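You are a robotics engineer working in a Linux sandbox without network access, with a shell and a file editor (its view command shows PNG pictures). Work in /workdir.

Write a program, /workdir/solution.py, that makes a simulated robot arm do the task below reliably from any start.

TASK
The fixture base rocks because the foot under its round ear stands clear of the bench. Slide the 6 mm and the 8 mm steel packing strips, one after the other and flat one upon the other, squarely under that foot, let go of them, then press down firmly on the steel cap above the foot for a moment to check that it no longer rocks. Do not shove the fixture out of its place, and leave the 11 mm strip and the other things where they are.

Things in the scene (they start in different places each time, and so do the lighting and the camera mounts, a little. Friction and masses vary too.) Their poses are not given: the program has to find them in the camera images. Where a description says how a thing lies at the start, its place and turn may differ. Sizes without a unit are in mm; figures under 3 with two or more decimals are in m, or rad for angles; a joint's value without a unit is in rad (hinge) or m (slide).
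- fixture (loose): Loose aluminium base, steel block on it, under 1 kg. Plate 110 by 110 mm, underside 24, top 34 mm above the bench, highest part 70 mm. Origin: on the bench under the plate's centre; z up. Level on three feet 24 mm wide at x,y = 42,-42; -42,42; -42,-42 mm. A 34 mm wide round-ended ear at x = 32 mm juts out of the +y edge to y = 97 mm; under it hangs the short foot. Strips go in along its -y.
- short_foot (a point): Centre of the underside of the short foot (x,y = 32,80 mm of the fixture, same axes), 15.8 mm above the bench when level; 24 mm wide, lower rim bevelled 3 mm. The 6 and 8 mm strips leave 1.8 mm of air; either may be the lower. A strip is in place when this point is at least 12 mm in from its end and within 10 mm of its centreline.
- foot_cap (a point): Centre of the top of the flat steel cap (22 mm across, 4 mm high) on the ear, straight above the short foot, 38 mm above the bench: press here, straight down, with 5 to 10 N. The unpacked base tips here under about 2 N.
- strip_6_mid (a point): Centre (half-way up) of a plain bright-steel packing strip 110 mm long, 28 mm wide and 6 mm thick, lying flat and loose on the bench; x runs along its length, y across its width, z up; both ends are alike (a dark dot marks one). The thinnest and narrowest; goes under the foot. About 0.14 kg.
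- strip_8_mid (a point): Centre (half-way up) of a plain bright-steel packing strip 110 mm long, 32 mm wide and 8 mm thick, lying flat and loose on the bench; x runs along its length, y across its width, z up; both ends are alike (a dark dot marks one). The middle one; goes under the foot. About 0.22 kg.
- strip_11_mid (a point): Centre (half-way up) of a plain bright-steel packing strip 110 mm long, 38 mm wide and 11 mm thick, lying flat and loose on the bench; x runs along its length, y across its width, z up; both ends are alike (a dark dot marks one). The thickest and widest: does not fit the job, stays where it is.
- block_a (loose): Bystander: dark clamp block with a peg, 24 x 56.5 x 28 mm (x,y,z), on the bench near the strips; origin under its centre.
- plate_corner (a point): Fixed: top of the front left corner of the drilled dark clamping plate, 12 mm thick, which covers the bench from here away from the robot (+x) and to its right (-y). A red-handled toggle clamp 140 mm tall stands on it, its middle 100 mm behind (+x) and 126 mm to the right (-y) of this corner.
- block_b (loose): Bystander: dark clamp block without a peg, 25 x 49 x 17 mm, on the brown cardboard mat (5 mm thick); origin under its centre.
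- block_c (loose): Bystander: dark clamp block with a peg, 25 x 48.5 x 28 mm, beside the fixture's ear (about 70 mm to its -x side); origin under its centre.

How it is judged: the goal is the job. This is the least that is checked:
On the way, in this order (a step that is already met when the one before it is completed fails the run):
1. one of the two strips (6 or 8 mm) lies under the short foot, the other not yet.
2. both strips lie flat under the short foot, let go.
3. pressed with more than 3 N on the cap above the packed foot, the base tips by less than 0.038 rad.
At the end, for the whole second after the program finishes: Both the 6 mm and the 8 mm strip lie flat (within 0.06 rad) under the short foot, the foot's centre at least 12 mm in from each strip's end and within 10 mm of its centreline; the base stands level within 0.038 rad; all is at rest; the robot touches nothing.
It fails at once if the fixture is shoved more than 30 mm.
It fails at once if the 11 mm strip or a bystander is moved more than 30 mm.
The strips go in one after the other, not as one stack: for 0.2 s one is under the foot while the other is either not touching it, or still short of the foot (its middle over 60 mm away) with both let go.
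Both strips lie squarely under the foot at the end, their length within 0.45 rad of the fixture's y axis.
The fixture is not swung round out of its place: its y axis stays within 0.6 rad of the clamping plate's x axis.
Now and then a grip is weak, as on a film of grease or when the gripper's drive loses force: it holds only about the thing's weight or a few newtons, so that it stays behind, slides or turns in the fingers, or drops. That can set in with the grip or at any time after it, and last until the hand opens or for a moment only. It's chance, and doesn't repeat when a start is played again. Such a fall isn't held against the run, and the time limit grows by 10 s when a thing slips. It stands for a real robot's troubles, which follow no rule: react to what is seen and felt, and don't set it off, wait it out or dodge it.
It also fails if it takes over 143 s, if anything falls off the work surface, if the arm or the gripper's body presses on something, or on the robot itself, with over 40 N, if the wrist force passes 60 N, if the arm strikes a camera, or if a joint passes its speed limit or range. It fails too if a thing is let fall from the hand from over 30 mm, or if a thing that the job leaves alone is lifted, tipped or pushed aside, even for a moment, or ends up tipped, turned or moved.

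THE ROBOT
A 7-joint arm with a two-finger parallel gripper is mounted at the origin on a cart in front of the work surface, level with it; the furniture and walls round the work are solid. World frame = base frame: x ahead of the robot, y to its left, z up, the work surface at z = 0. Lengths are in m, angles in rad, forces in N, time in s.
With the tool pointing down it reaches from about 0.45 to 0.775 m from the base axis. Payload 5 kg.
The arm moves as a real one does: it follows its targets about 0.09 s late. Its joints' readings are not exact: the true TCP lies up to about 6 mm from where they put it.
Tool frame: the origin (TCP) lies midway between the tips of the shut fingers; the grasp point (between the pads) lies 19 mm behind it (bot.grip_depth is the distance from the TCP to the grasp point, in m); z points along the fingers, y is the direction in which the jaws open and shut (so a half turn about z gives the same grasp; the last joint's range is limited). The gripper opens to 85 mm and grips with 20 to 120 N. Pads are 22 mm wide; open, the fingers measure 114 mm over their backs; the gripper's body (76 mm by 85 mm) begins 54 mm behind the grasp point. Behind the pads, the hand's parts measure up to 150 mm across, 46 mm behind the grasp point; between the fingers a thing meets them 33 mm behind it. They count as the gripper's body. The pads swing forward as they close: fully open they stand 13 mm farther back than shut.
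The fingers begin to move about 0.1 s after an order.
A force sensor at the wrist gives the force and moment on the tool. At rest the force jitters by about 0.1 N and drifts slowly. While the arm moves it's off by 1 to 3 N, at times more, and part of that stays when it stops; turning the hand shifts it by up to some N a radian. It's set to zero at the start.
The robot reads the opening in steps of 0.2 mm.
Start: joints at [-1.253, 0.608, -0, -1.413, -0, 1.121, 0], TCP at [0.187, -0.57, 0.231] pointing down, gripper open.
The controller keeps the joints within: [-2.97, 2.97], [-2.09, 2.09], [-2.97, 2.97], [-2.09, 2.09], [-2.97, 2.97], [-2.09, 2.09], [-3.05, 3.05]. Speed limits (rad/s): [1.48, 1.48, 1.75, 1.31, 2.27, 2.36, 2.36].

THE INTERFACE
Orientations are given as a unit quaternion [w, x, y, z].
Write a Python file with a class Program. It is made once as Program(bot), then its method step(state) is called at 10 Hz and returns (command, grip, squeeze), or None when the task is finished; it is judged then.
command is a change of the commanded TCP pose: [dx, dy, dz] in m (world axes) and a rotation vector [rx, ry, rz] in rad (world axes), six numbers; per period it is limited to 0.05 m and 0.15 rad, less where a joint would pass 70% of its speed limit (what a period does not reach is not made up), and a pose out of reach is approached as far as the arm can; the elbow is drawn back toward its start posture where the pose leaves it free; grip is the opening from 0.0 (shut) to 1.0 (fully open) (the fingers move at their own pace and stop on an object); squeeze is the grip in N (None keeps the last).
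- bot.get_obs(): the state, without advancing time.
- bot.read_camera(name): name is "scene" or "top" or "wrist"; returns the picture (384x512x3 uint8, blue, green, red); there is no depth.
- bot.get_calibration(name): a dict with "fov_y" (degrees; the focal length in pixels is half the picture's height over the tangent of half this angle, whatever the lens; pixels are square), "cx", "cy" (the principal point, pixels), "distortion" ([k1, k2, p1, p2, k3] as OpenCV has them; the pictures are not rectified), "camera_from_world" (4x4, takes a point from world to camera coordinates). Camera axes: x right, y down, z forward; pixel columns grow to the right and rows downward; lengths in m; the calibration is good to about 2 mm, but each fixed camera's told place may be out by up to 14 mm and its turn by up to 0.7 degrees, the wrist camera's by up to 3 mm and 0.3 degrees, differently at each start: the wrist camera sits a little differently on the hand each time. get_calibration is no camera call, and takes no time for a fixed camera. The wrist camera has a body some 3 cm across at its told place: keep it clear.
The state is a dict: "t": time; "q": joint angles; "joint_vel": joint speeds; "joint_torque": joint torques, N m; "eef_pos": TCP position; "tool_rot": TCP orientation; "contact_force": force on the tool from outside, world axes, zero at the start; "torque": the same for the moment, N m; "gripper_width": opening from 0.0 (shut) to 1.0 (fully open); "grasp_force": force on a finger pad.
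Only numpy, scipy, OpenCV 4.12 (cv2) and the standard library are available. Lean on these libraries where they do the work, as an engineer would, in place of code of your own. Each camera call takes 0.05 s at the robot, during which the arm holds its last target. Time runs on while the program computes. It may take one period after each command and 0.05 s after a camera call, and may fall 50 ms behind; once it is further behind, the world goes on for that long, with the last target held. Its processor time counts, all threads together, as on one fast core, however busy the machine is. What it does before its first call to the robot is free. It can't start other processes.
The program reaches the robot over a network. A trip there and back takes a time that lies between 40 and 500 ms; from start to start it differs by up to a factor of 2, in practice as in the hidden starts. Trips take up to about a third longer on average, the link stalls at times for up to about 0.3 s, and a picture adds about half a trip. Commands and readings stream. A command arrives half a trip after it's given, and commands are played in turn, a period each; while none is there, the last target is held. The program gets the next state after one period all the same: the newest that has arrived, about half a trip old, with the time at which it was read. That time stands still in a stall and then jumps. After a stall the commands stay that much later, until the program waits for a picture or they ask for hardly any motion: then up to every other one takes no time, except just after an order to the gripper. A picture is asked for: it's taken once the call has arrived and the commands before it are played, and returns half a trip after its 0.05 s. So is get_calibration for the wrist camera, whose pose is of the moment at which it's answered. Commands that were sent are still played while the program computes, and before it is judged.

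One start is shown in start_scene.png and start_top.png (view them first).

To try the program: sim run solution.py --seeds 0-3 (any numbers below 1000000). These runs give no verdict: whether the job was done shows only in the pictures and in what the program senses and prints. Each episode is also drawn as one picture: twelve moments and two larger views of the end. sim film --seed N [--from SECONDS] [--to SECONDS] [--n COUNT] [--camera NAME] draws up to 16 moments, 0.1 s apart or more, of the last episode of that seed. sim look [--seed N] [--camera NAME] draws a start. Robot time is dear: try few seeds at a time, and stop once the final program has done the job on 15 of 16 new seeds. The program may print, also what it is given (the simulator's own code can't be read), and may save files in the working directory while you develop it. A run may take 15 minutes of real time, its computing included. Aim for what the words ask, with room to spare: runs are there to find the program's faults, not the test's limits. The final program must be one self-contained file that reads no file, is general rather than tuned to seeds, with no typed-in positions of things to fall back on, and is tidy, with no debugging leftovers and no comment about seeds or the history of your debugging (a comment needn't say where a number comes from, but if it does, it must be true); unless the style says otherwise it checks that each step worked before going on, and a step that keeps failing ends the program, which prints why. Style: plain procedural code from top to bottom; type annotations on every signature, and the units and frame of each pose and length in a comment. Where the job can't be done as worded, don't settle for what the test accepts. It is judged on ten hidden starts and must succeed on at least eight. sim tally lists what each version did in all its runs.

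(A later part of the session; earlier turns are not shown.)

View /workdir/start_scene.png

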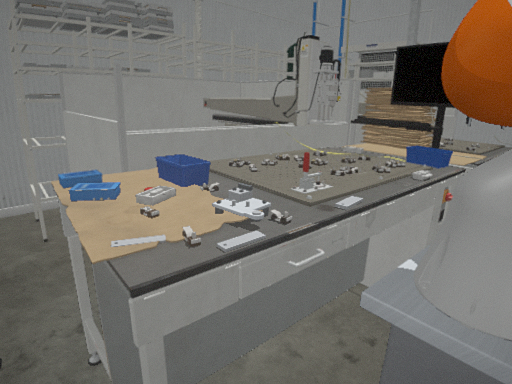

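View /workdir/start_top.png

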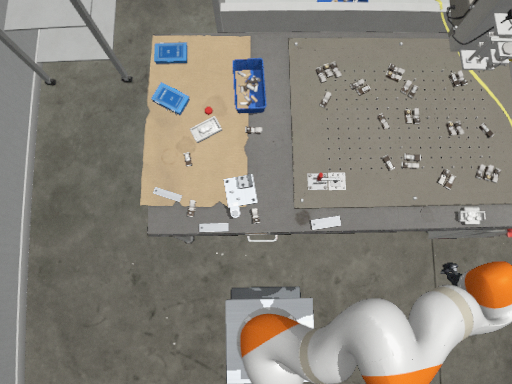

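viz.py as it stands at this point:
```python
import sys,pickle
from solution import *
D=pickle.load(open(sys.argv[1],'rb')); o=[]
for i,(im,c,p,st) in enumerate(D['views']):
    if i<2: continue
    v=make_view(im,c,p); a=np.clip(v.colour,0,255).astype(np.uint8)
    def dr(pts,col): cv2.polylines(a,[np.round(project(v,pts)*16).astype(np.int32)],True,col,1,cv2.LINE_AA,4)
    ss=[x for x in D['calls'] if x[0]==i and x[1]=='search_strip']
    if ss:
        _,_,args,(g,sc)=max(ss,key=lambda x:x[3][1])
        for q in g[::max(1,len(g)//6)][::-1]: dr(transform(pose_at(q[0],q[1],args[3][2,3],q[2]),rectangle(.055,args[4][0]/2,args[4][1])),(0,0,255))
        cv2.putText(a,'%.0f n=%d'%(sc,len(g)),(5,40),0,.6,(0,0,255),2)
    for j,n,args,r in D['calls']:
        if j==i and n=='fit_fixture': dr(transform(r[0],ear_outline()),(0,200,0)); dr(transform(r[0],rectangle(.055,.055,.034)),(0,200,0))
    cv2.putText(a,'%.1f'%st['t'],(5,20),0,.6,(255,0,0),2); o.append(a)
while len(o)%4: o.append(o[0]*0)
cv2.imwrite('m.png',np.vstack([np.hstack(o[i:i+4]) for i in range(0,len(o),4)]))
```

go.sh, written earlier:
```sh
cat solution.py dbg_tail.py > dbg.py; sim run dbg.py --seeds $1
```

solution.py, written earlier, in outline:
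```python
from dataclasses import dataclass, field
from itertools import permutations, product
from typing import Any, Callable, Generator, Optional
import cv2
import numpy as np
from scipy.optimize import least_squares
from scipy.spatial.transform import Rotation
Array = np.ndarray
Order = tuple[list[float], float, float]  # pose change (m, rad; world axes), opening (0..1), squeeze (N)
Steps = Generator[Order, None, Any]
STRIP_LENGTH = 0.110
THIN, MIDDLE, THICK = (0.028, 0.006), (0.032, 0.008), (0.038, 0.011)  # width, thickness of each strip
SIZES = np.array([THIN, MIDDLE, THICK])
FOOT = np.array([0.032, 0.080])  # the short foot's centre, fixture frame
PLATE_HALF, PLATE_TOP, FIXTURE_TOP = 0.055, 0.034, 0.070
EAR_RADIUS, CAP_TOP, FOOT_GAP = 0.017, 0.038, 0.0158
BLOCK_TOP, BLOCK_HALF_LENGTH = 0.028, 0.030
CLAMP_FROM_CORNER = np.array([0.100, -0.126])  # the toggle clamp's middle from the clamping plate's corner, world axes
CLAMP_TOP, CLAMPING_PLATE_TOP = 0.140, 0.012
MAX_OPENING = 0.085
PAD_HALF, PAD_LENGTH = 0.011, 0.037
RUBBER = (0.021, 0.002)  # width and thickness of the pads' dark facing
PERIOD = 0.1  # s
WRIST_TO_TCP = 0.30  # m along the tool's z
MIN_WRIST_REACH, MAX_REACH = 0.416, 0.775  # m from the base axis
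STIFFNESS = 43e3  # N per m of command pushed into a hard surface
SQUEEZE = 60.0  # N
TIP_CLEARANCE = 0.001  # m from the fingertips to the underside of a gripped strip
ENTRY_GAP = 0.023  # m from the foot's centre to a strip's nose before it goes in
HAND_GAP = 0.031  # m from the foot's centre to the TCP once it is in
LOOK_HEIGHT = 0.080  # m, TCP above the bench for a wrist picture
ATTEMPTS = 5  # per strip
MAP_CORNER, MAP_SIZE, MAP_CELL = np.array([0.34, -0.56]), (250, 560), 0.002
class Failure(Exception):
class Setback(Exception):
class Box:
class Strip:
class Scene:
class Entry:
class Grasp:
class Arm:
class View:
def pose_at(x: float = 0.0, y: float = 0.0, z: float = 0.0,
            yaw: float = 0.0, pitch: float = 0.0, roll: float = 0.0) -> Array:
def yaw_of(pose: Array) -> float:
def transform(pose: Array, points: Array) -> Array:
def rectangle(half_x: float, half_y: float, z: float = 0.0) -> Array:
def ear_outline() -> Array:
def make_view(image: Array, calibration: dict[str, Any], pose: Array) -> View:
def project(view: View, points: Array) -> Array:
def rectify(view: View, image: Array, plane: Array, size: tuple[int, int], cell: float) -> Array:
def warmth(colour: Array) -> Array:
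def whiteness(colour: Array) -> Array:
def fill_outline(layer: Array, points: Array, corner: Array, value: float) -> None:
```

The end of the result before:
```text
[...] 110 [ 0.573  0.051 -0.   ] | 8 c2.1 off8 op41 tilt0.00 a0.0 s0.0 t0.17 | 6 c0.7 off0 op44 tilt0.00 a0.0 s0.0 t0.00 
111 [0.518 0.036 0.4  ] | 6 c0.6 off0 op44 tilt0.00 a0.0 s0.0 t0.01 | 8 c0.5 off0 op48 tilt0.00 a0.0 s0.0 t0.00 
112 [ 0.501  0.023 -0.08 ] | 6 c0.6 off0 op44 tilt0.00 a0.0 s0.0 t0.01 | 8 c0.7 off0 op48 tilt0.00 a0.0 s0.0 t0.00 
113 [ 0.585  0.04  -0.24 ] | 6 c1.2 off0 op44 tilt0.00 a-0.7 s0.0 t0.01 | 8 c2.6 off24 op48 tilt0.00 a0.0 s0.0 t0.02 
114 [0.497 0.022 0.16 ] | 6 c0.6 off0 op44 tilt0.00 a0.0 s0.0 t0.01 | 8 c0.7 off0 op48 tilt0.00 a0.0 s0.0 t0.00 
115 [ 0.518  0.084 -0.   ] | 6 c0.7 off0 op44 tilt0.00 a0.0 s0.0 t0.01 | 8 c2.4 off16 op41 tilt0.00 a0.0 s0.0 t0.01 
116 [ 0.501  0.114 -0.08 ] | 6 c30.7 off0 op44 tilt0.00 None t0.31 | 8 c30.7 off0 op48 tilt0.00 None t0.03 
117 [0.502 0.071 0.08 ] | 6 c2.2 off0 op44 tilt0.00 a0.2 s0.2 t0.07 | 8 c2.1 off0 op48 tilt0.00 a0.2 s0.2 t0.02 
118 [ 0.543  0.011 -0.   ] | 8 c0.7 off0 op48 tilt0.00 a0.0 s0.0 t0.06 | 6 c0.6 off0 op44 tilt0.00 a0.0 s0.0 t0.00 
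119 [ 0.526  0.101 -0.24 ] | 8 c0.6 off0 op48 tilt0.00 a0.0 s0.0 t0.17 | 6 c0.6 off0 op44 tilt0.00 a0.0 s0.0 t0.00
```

```bash
cd /workdir; bash go.sh 3; python3 viz.py $(ls -t d/r_* | head -1)
```

View /workdir/m.png

```text
seed 3: stopped at 153.01 s: out of time (153.01 s, 0.98 s of it while the program computed)
  peaks (forces smoothed over 0.04 s; joint_speed as a share of its limit): {'wrist_N': 21.98, 'joint_speed': 0.45}
  printed:
    d/r_17992185086_2923.pkl
    [0.0] mount_error [ 0.001   0.0003 -0.0014] | 0.14400
    [11.3] fit_fixture [ 0.6424  0.0602 -0.0001] yaw 1.461 pitch -0.000 | 0.27800
    [11.3] plan_grasp Grasp c=0.7 [0.4862 0.3506 1.2708] off=0.0 op=0.048 tilt=0.00 doubt=False
    [11.3] plan_grasp Grasp c=0.6 [ 0.4282 -0.2234 -1.4508] off=0.0 op=0.044 tilt=0.00 doubt=False
    [14.3] search_strip n=1 [ 0.4278 -0.2194 -1.4758] sd [0. 0. 0.] | 246.16029
    [14.3] search_strip n=1 [ 0.4298 -0.2192 -1.4758] sd [0. 0. 0.] | 59.99514
    [14.3] search_strip n=1 [ 0.4329 -0.2199 -1.4758] sd [0. 0. 0.] | 22.01804
    [14.3] plan_grasp Grasp c=0.6 [ 0.4278 -0.2194 -1.4758] off=0.0 op=0.044 tilt=0.00 doubt=False
    [22.3-24.1] feel_down 0.00104
    [24.8-25.7] close_fingers 0.02550
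    [26.7] search_strip n=3 [ 0.428  -0.2214 -1.4758] sd [0.0005 0.0004 0.0118] | 86.01254
    [26.7] look_in_hand 0.00200 | True
    [26.7-29.9] carry None
    [36.5] search_strip n=2 [ 0.489   0.1104 -0.1101] sd [0.0005 0.0001 0.    ] | 20.69768
    [36.5] look_in_hand -0.00000 | False
    [36.5-39.6] carry None
    45 s: the strip shifted in the fingers
    [47.7] search_strip n=1 [ 0.4269 -0.2205 -1.4758] sd [0. 0. 0.] | 243.96462
    [47.7] plan_grasp Grasp c=0.6 [ 0.4269 -0.2205 -1.4758] off=0.0 op=0.044 tilt=0.00 doubt=False
    [51.3-52.9] feel_down 0.00099
    [53.6-54.5] close_fingers 0.02550
    [55.3] search_strip n=2 [ 0.427  -0.2215 -1.4758] sd [0.     0.0005 0.    ] | 107.40554
    [55.3] look_in_hand 0.00100 | True
    [55.3-58.5] carry None
    [65.8] search_strip n=6 [ 0.4879  0.1095 -0.1101] sd [0.0001 0.001  0.0172] | 8.75734
    [65.8] look_in_hand -0.00100 | False
    [65.8-68.9] carry None
    76 s: the strip shifted in the fingers
    [78.8] search_strip n=1 [ 0.4269 -0.2205 -1.4758] sd [0. 0. 0.] | 242.26424
    [78.8] plan_grasp Grasp c=0.6 [ 0.4269 -0.2205 -1.4758] off=0.0 op=0.044 tilt=0.00 doubt=False
    [82.0-83.2] feel_down 0.00102
    [84.1-85.2] close_fingers 0.02550
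    [86.1] search_strip n=2 [ 0.427  -0.2215 -1.4758] sd [0.     0.0005 0.    ] | 104.95939
    [86.1] look_in_hand 0.00100 | True
    [86.1-89.2] carry None
    [96.0] search_strip n=2 [ 0.4889  0.1094 -0.1101] sd [0.0005 0.0001 0.    ] | 12.26728
    [96.0] look_in_hand 0.00000 | False
    [96.0-99.2] carry None
    104 s: the strip shifted in the fingers
    [106.5] search_strip n=1 [ 0.4269 -0.2205 -1.4758] sd [0. 0. 0.] | 240.73935
    [106.5] plan_grasp Grasp c=0.6 [ 0.4269 -0.2205 -1.4758] off=0.0 op=0.044 tilt=0.00 doubt=False
    [109.7-111.0] feel_down 0.00102
    [111.7-112.7] close_fingers 0.02550
    [113.6] search_strip n=2 [ 0.427  -0.2215 -1.4758] sd [0.     0.0005 0.    ] | 105.55939
    [113.6] look_in_hand 0.00100 | True
    [113.6-116.8] carry None
    [123.7] search_strip n=1 [ 0.4889  0.1094 -0.1101] sd [0. 0. 0.] | 11.71808
    [123.7] look_in_hand -0.00000 | False
    [123.7-126.8] carry None
    132 s: the strip shifted in the fingers
    [134.9] search_strip n=2 [ 0.427  -0.2215 -1.4758] sd [0.     0.0005 0.    ] | 235.56654
    [134.9] plan_grasp Grasp c=0.6 [ 0.427  -0.221  -1.4758] off=0.0 op=0.044 tilt=0.00 doubt=False
    [138.1-139.5] feel_down 0.00103
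    [140.2-141.2] close_fingers 0.02550
    [142.1] search_strip n=1 [ 0.4271 -0.222  -1.4758] sd [0. 0. 0.] | 104.12935
    [142.1] look_in_hand 0.00100 | True
    [142.1-145.4] carry None
    [151.8] search_strip n=1 [ 0.4878  0.1085 -0.1101] sd [0. 0. 0.] | 18.58082
    [151.8] look_in_hand -0.00100 | False
seed 3 drawn, picture: /workdir/pics/film_4_3.png
1 run
```

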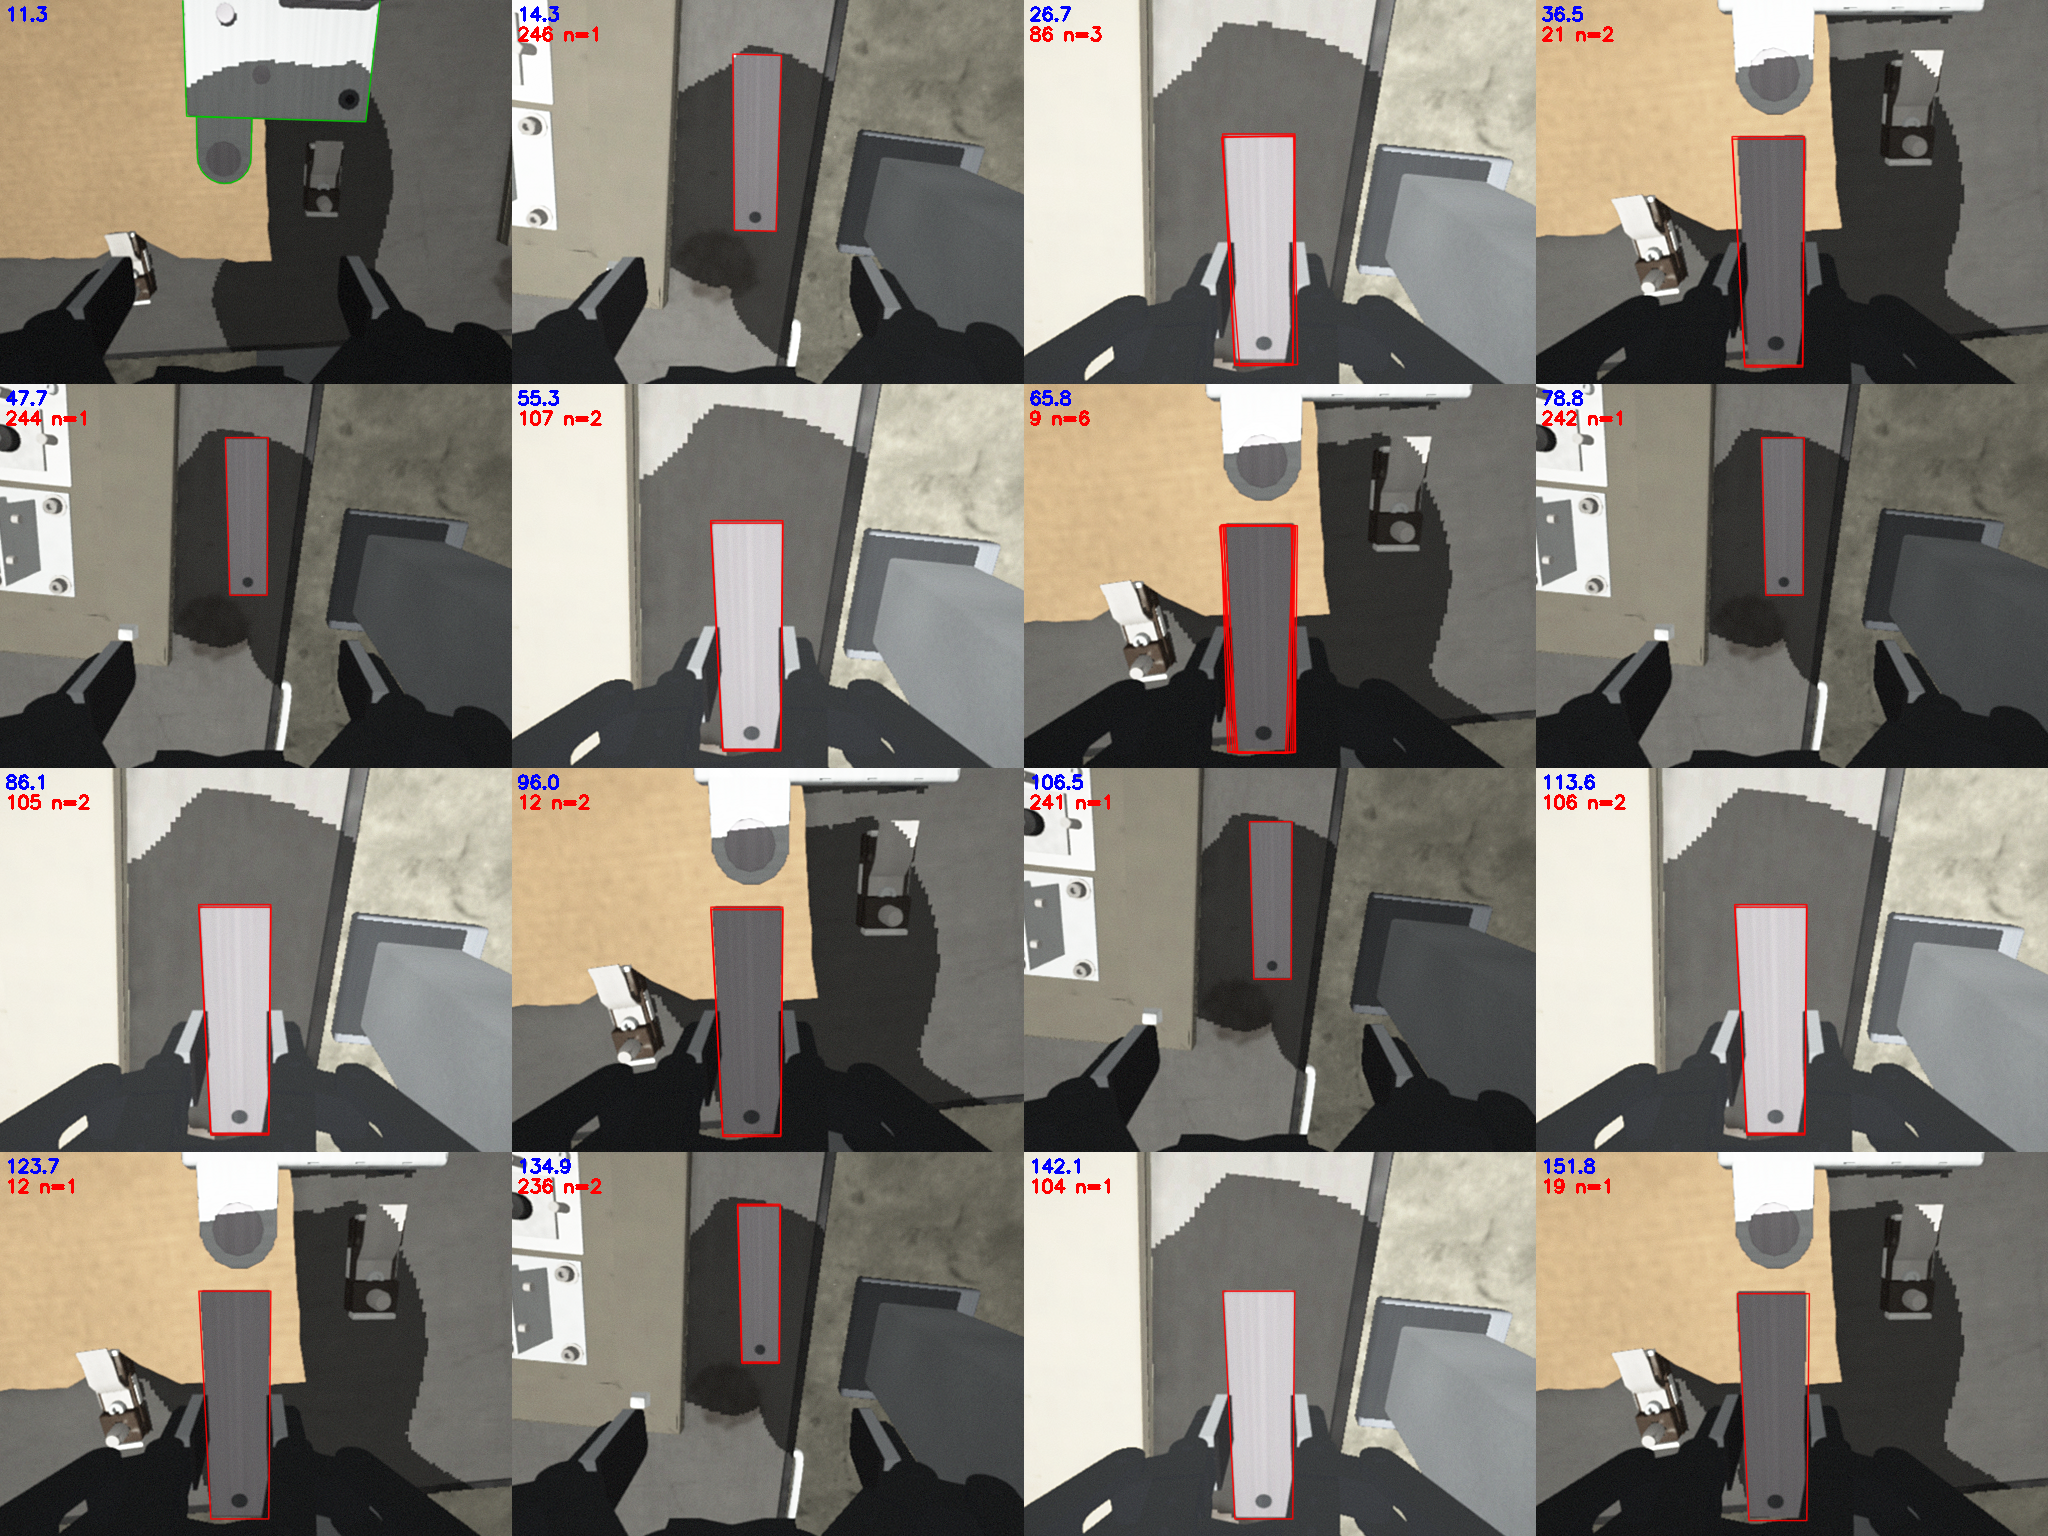

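```bash
cd /workdir; cat > t6.py <<'E'
import pickle,glob
from solution import *
np.set_printoptions(precision=4,suppress=True,linewidth=220)
D=pickle.load(open(sorted(glob.glob('d/r_*'))[-1],'rb'))
im=D['views'][5][0]; print(im[180,196:212].T, im[180,262:276].T, whiteness(im.astype(float))[180,196:212], im[130:142,235].T,sep='\n')
for st,tg in D['trace']:
    if st['t']<24.5: print('%.2f'%st['t'],(st['eef_pos']-tg)*1e3,st['joint_vel'],st['contact_force'].round(1))
E
python3 t6.py | awk 'NR<11 || NR%2==0'
```

```text
[[147 151 157 156 150 154 152 130 105 101  98 104 104 103 100  97]
 [193 196 203 203 198 199 198 160 109  95  97  99 100  99  98  94]
 [225 227 229 229 228 231 230 186 115  98  97 101 104 106 101  97]]
[[106  99  98 104 100  95 101 130 150 155 151 149 152 153]
 [106 100  95 102  98  91 111 164 193 199 197 194 196 195]
 [107 102  97 101  99  92 120 193 228 229 227 223 227 225]]
[ 63.   69.4  80.2  78.   66.   71.2  68.   72.4 102.6 101.   98.  104.  104.  103.  100.   97. ]
[[157 157 161 158 164 152 103  93 108 104 110 107]
 [204 202 206 207 212 198 119  86 105 101 109 105]
 [230 229 232 232 238 228 134  86 108 105 109 106]]
2.09 [-2.7767 -5.3053  0.9753] [ 0.0021 -0.001   0.0009 -0.0015 -0.0009 -0.0021 -0.003 ] [ 0.1 -0.3  0. ]
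2.29 [-11.02   -21.0569   3.8707] [-0.0002 -0.001   0.0028  0.0031 -0.0005 -0.002  -0.0002] [-0.4 -0.1 -0. ]
2.48 [-23.7086 -45.2485   8.2918] [ 0.0239 -0.0371  0.0128 -0.0797 -0.0063 -0.0399 -0.0073] [-0.2 -1.1 -0.3]
2.65 [-37.9014 -72.3913  13.274 ] [ 0.0695 -0.0933  0.0335 -0.1938 -0.0161 -0.0917 -0.0121] [-0.1 -0.7 -1.1]
2.89 [-47.8384 -91.5201  16.7929] [ 0.1415 -0.1754  0.0702 -0.3531 -0.0393 -0.1769 -0.0084] [-0.8 -0.8 -0.8]
3.08 [ -58.5556 -112.1611   20.5903] [ 0.2014 -0.2127  0.0911 -0.4325 -0.0483 -0.2213  0.0057] [-1.9 -0.9 -1. ]
3.25 [ -70.5745 -135.261    24.8377] [ 0.2257 -0.1968  0.1113 -0.4096 -0.046  -0.2025  0.03  ] [ 2.1  2.8 -1.6]
3.48 [ -77.1511 -148.0502   27.1745] [ 0.3372 -0.2122  0.1422 -0.4683 -0.0671 -0.2523  0.0893] [-0.3 -0.   0.2]
3.69 [ -79.0155 -151.8164   27.8704] [ 0.4193 -0.1641  0.1755 -0.4181 -0.0789 -0.2471  0.1791] [-0.1  0.   0. ]
3.87 [ -84.2434 -161.9547   29.7238] [ 0.4754 -0.0987  0.1868 -0.3285 -0.0799 -0.2081  0.225 ] [ 0.9  2.9 -1.1]
4.08 [ -92.131  -176.9598   32.4404] [ 0.5072 -0.0233  0.234  -0.2376 -0.1226 -0.1898  0.3118] [-1.1 -1.2 -0.1]
4.22 [ -96.3336 -185.1557   33.9587] [ 0.565   0.0389  0.2329 -0.1502 -0.1453 -0.166   0.3646] [ 1.1 -0.3 -0.5]
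4.47 [ -82.1908 -158.0276   28.9845] [ 0.6594  0.1608  0.1197  0.0402 -0.1331 -0.0959  0.3472] [-0.2  0.9  0.3]
4.65 [ -76.6897 -147.4521   27.0751] [ 0.6284  0.2193  0.0984  0.1504 -0.1455 -0.0426  0.3157] [-0.   0.4 -0.1]
4.89 [ -59.529  -114.4934   21.039 ] [ 0.5504  0.2613  0.0434  0.2655 -0.1249  0.0266  0.212 ] [-0.1  1.6 -0.8]
5.08 [-48.2667 -92.7762  17.0596] [ 0.499   0.2568 -0.0117  0.2999 -0.0706  0.0599  0.1056] [ 1.3 -0.7 -0.5]
5.28 [-33.2968 -63.9505  11.7714] [ 0.3953  0.2258 -0.0363  0.2966 -0.033   0.0709  0.0322] [ 0.3  0.2 -0.9]
5.45 [-19.6877 -37.7865   6.9535] [ 0.3131  0.1842 -0.0487  0.2586 -0.0044  0.0691 -0.0092] [0.6 0.3 0.1]
5.65 [ -7.9576 -15.2307   2.8116] [ 0.2149  0.1166 -0.063   0.1827  0.0289  0.0474 -0.0412] [ 0.5  0.8 -0.1]
5.89 [-0.8759 -1.5631  0.2846] [ 0.1012  0.0246 -0.0817  0.0495  0.0612  0.0096 -0.053 ] [-0.4  0.9 -0.6]
6.09 [-0.019   0.0072 -0.0099] [ 0.0643 -0.009  -0.0802 -0.0025  0.0726 -0.0064 -0.0587] [-0.4  0.  -0.3]
6.26 [-0.0052  0.0033 -0.0042] [ 0.057  -0.0059 -0.0756  0.0022  0.0683 -0.0095 -0.0534] [-0.   0.1 -0.4]
6.47 [-0.0024  0.0015 -0.0019] [ 0.0527 -0.0099 -0.0763 -0.0006  0.0634 -0.0067 -0.0497] [-0.2  0.2 -0.4]
6.67 [-0.002  -0.0004 -0.001 ] [ 0.0502 -0.0033 -0.066  -0.0001  0.0584 -0.0063 -0.045 ] [-0.3 -0.  -0.2]
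6.88 [-0.0039  0.0002 -0.0019] [ 0.0448 -0.004  -0.062   0.0026  0.0563 -0.0065 -0.0384] [-0.2  0.  -0.3]
7.08 [-0.0013  0.0019  0.0002] [ 0.0437 -0.0044 -0.0602 -0.0007  0.0524 -0.0024 -0.0366] [-0.3  0.1 -0.3]
7.29 [-0.0035  0.0018 -0.0024] [ 0.0395 -0.0033 -0.0552  0.0001  0.0451 -0.0027 -0.0373] [-0.6 -0.1 -0.4]
7.47 [-0.0022 -0.0001 -0.0016] [ 0.0373 -0.0038 -0.0501  0.0023  0.0449 -0.0036 -0.0342] [-0.3  0.2 -0.4]
7.67 [-0.0009  0.001  -0.0001] [ 0.035  -0.0036 -0.0498 -0.0023  0.0406 -0.0048 -0.0284] [-0.3  0.2 -0.2]
7.85 [-0.0028  0.0003 -0.0008] [ 0.0347 -0.0009 -0.0445  0.      0.0389 -0.0015 -0.0277] [-0.2  0.1 -0.3]
8.06 [-0.0003 -0.0002  0.001 ] [ 0.0301 -0.0019 -0.0424  0.001   0.0351 -0.0005 -0.0263] [-0.1  0.  -0.2]
8.24 [-0.0001 -0.0015 -0.0003] [ 0.0323 -0.0031 -0.0375  0.0028  0.0314 -0.0045 -0.0281] [-0.3 -0.  -0.4]
8.47 [-0.0022 -0.0013 -0.0003] [ 0.0285 -0.0027 -0.0342  0.0002  0.0307  0.0002 -0.0273] [-0.3 -0.2 -0.3]
8.58 [-0.003   0.0006 -0.0011] [ 0.0287 -0.0043 -0.0356  0.0012  0.0305 -0.0042 -0.0196] [-0.3  0.  -0.3]
8.84 [-0.0024 -0.0008 -0.0014] [ 0.0239 -0.0043 -0.033   0.      0.0255  0.0024 -0.0194] [-0.5 -0.  -0.5]
9.07 [-0.0007  0.0033 -0.0005] [ 0.0206  0.0002 -0.031  -0.0014  0.0267  0.0002 -0.0226] [-0.2  0.2 -0.4]
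9.28 [ 0.0004  0.0017 -0.0005] [ 0.0195  0.0004 -0.0272 -0.0024  0.0247 -0.0025 -0.0177] [-0.2 -0.1 -0.4]
9.40 [0.     0.0008 0.0003] [ 0.0197 -0.0008 -0.0254 -0.0032  0.0214 -0.0018 -0.0179] [-0.4 -0.1 -0.2]
9.67 [0.0013 0.0028 0.0008] [ 0.0164  0.0001 -0.0244  0.0005  0.0227 -0.0012 -0.0143] [-0.3  0.  -0.2]
9.87 [-0.0001  0.0001 -0.0001] [ 0.0151 -0.0002 -0.0258  0.0016  0.02   -0.0007 -0.0137] [-0.5  0.2 -0.3]
10.07 [0.0021 0.0009 0.0007] [ 0.0176  0.0019 -0.0202  0.0034  0.0179 -0.0012 -0.0139] [-0.2  0.2 -0.3]
10.29 [ 0.0003  0.002  -0.0001] [ 0.015  -0.0015 -0.0185 -0.001   0.0166  0.     -0.0069] [-0.2 -0.  -0.3]
10.49 [0.0004 0.0024 0.0002] [ 0.0157  0.0014 -0.0182  0.0004  0.0139 -0.0002 -0.0123] [-0.6 -0.1  0. ]
10.66 [ 0.0007 -0.0006 -0.0006] [ 0.0117  0.0008 -0.0156 -0.0014  0.0158 -0.0024 -0.0128] [-0.3 -0.1 -0.1]
10.85 [0.0018 0.0011 0.001 ] [ 0.0135 -0.0001 -0.015   0.0005  0.0136  0.0001 -0.0116] [-0.1 -0.1 -0.4]
11.08 [ 0.0004  0.0001 -0.0004] [ 0.0076  0.0008 -0.0135 -0.001   0.0144 -0.0007 -0.0079] [-0.1  0.2 -0.5]
11.22 [0.0016 0.0026 0.0002] [ 0.0105 -0.0006 -0.0133 -0.0005  0.0132  0.001  -0.0089] [-0.4  0.  -0.7]
12.12 [ 4.1861 10.3558  1.1479] [ 0.0001  0.0012 -0.0006 -0.0015 -0.0005  0.0005  0.0002] [-0.4  0.3 -0.3]
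12.30 [16.1034 39.857   4.4152] [ 0.0009 -0.0012  0.0001 -0.0016  0.0025 -0.0002 -0.0001] [-0.4  0.1 -0.4]
12.51 [33.4672 82.8348  9.1729] [-0.0108 -0.0187 -0.0382 -0.0408  0.0323 -0.0229  0.0506] [-0.6  0.6 -0.5]
12.65 [ 51.3618 127.1354  14.0643] [-0.0586 -0.0603 -0.1109 -0.1478  0.0949 -0.0911  0.1967] [ 0.3  0.8 -0. ]
12.93 [ 55.2904 136.4873  15.0835] [-0.1922 -0.1179 -0.2512 -0.3162  0.2246 -0.1879  0.463 ] [ 0.9  2.1 -0.6]
13.07 [ 60.1762 148.3467  16.3964] [-0.2544 -0.1015 -0.2946 -0.3171  0.2634 -0.1987  0.5237] [-0.  -0.7  0.2]
13.28 [ 51.2498 126.0894  13.9413] [-0.3166 -0.0462 -0.3069 -0.2492  0.2963 -0.1601  0.507 ] [-0.4 -1.9 -0.5]
13.53 [29.6356 72.7245  8.0466] [-0.3082  0.0168 -0.2671 -0.1197  0.2674 -0.0869  0.3834] [-0.6 -3.1 -2.2]
13.73 [14.7882 36.1446  4.0144] [-0.2568  0.0435 -0.1897 -0.0378  0.2107 -0.037   0.2943] [-0.4 -1.4 -0.4]
13.93 [3.6474 8.9432 0.9975] [-0.1789  0.0291 -0.0366 -0.002   0.0518 -0.0179  0.1981] [-0.8 -0.7 -0.4]
14.08 [0.3443 0.8828 0.0991] [-0.1003 -0.0058  0.0585 -0.0019 -0.055  -0.0122  0.1071] [-1.  -0.6 -0.5]
14.32 [-0.4641  3.5416  2.61  ] [ 0.0018  0.0025  0.0042  0.0004 -0.0059 -0.001   0.0044] [-0.1 -0.1 -0.2]
14.93 [-3.0417 24.6862 17.832 ] [-0.0002  0.001   0.0004  0.0029 -0.0004  0.0052 -0.0024] [-0.   0.  -0.3]
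15.33 [-4.6467 37.7147 27.2435] [-0.0017  0.0012  0.0008 -0.0022  0.0032  0.0003 -0.0008] [ 0.   0.  -0.6]
15.49 [-3.9637 33.347  24.0349] [-0.1559  0.1513  0.0276  0.1006  0.0455 -0.0491 -0.112 ] [-0.1  1.1  0.5]
15.71 [-1.3862 11.8752  8.6223] [-0.2328  0.2261  0.0549  0.1597  0.0434 -0.0588 -0.1336] [ 0.8 -0.7 -0.7]
15.92 [-0.1511  0.311   0.2226] [-0.079   0.0148  0.0808  0.016  -0.0763 -0.0137  0.0532] [-0.1 -0.8 -0.8]
16.07 [-0.0218 -0.0042 -0.0093] [-0.0409 -0.0058  0.0537 -0.0004 -0.0607 -0.0054  0.0485] [-0.  -0.1 -0.5]
16.27 [-0.0013  0.0055 -0.003 ] [-0.0514 -0.0092  0.0666  0.0009 -0.0742 -0.0107  0.064 ] [-0.1 -0.3 -0.2]
16.52 [ 0.0007  0.002  -0.0006] [-0.0443 -0.0077  0.0572  0.0028 -0.0655 -0.0057  0.0529] [-0.  -0.3 -0.3]
16.71 [ 0.0012  0.0024 -0.0001] [-0.0465 -0.005   0.0575  0.001  -0.0698 -0.0057  0.0574] [-0.2 -0.4 -0.2]
16.92 [-0.0008  0.0004 -0.0007] [-0.0445 -0.004   0.057  -0.002  -0.0678 -0.006   0.0523] [-0.3 -0.2 -0.1]
17.06 [-0.0008  0.0003 -0.0005] [-0.0407 -0.005   0.0516 -0.0034 -0.0636 -0.0048  0.0517] [-0.1 -0.3 -0.3]
17.32 [-0.0035 -0.004   0.0003] [-0.0208 -0.0029  0.0259 -0.0004 -0.0288 -0.0028  0.0248] [ 0.1 -0.1 -0.3]
17.51 [ 0.0001  0.0012 -0.0006] [-0.0236 -0.0025  0.0277  0.0008 -0.0322 -0.0022  0.0253] [-0.1 -0.3 -0.2]
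17.73 [ 0.0011 -0.0009  0.0006] [-0.0133 -0.0025  0.0172  0.0008 -0.02   -0.0011  0.0171] [-0.  -0.3 -0.2]
17.93 [0.0026 0.0016 0.001 ] [-0.0124 -0.002   0.0156 -0.0019 -0.0162  0.0012  0.0158] [ 0.1  0.1 -0. ]
18.13 [ 0.0028  0.0068 -0.    ] [-0.0347 -0.0021  0.0447 -0.0012 -0.0503 -0.0019  0.0394] [-0.  -0.4 -0.2]
18.33 [-0.0015 -0.0028  0.0004] [-0.0185  0.0011  0.0234  0.0009 -0.0257 -0.0043  0.0211] [ 0.  0. -0.]
18.48 [ 0.0013  0.0033 -0.    ] [-0.0257 -0.004   0.0377 -0.0017 -0.0419 -0.0009  0.0349] [ 0.  -0.2 -0.3]
18.69 [0.0019 0.0009 0.0004] [-0.0082  0.0009  0.0115  0.     -0.0172 -0.0008  0.0125] [-0.  -0.1 -0.2]
18.89 [ 0.0003 -0.0006  0.0013] [-0.0109 -0.0025  0.0138  0.0029 -0.0143 -0.0001  0.0149] [ 0.1 -0.2 -0.2]
19.07 [0.0023 0.0022 0.0016] [-0.0268 -0.0035  0.0333  0.0007 -0.036  -0.0004  0.0301] [ 0.   0.  -0.4]
19.28 [-0.0011 -0.0058  0.0006] [-0.0137 -0.001   0.0173  0.0008 -0.0213 -0.0037  0.0193] [-0.  -0.3 -0.2]
19.53 [-0.0019 -0.0025 -0.0001] [-0.014  -0.001   0.0185  0.0001 -0.0216 -0.0013  0.0181] [-0.1 -0.3  0.1]
19.68 [-0.0007 -0.0017  0.0001] [-0.0094 -0.0009  0.0167 -0.0008 -0.0163 -0.0017  0.0132] [ 0.  -0.2  0.2]
19.87 [-0.0009 -0.0055  0.0018] [-0.0103 -0.0037  0.012  -0.0032 -0.0159  0.      0.0133] [-0.  -0.3 -0.3]
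20.12 [ 0.001  -0.0023  0.0014] [-0.017  -0.0025  0.024   0.0006 -0.0236 -0.0005  0.0234] [ 0.1 -0.2 -0.3]
20.31 [ 0.0019 -0.0026  0.0018] [-0.02   -0.0016  0.0286 -0.0007 -0.0285 -0.0016  0.0263] [-0.1 -0.4  0.1]
20.52 [ 0.     -0.0033  0.0013] [-0.0113  0.001   0.0155 -0.0019 -0.0171 -0.0031  0.0132] [-0.   0.1  0. ]
20.68 [ 0.0001 -0.0021 12.6264] [-0.0071 -0.0008  0.0122 -0.0008 -0.0116 -0.0043  0.0083] [-0.1 -0.   0.1]
20.88 [-0.0008 -0.0017 37.875 ] [-0.0184  0.0025  0.026  -0.0021 -0.0254 -0.0006  0.0232] [ 0.1 -0.1  0. ]
21.10 [ 0.0211 -0.0194 50.3566] [-0.0128  0.0232  0.0156 -0.0031 -0.0106 -0.0269  0.01  ] [-0.2 -0.2  0.9]
21.32 [ 0.1501 -0.0722 38.3938] [-0.0233  0.2259  0.0321  0.0135  0.0057 -0.2101 -0.0058] [0.1 0.2 0.3]
21.47 [ 0.0823 -0.0562 20.2423] [-0.034   0.2722  0.0421  0.0281 -0.001  -0.2437  0.001 ] [-0.2  0.7 -0.1]
21.67 [-0.1106  0.0542  2.3611] [-0.0193  0.0946  0.0245  0.0165 -0.0169 -0.0813  0.013 ] [-0.1  0.2 -0.7]
21.93 [-0.0114  0.0027 -0.006 ] [-0.0097  0.0032  0.0119  0.0004 -0.0146 -0.0001  0.0148] [ 0.  -0.   0.1]
22.12 [-0.0025 -0.0061 -0.0002] [-0.0065 -0.0019  0.0099  0.0005 -0.0103 -0.0028  0.0112] [ 0.3 -0.  -0.1]
22.32 [ 0.0013 -0.0014  0.201 ] [-0.0091  0.0011  0.0136 -0.0016 -0.0211  0.0015  0.0191] [ 0.3 -0.2  0.2]
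22.53 [-0.0015 -0.0046  0.5   ] [-0.0071  0.0007  0.0132  0.0021 -0.0215  0.0017  0.0178] [ 0.4 -0.2 -0.3]
22.73 [ 0.0015 -0.0037  0.5007] [-0.0049 -0.0035  0.0072  0.0029 -0.0093  0.0041  0.0089] [ 0.1 -0.1  0. ]
22.82 [ 0.0022 -0.0044  0.5   ] [-0.0028 -0.0003  0.0047  0.0013 -0.0077 -0.001   0.0047] [-0.  -0.   0.2]
23.09 [0.0008 0.0004 0.4707] [-0.0031  0.0004  0.0062  0.0014 -0.007  -0.0009  0.004 ] [ 0.5 -0.2 -0. ]
23.32 [ 0.0002 -0.0018  0.5   ] [-0.0059  0.0025  0.006   0.0009 -0.0088 -0.0004  0.0104] [ 0.5 -0.   0.2]
23.53 [ 0.0044 -0.002   0.5   ] [-0.0098  0.0033  0.0141  0.002  -0.0126 -0.0003  0.012 ] [ 0.3 -0.1 -0.1]
23.72 [-0.0021  0.0001  0.5   ] [-0.0084  0.001   0.0068  0.0021 -0.0117 -0.0025  0.0099] [ 0.2  0.2 -0.2]
23.91 [-0.001  -0.0022  0.5   ] [-0.0076  0.0014  0.0057 -0.0006 -0.0084 -0.0041  0.0115] [ 0.3  0.2 -0. ]
24.12 [ 0.0042 -0.0041 -1.1834] [-0.0038  0.0009  0.0048  0.0014 -0.0092 -0.0012  0.0071] [0.  0.4 1.7]
24.33 [ 0.0601 -0.0161 -2.9179] [-0.0037  0.0007  0.0038  0.0015 -0.0073  0.0004  0.0074] [-3.1  1.9 15.7]
```

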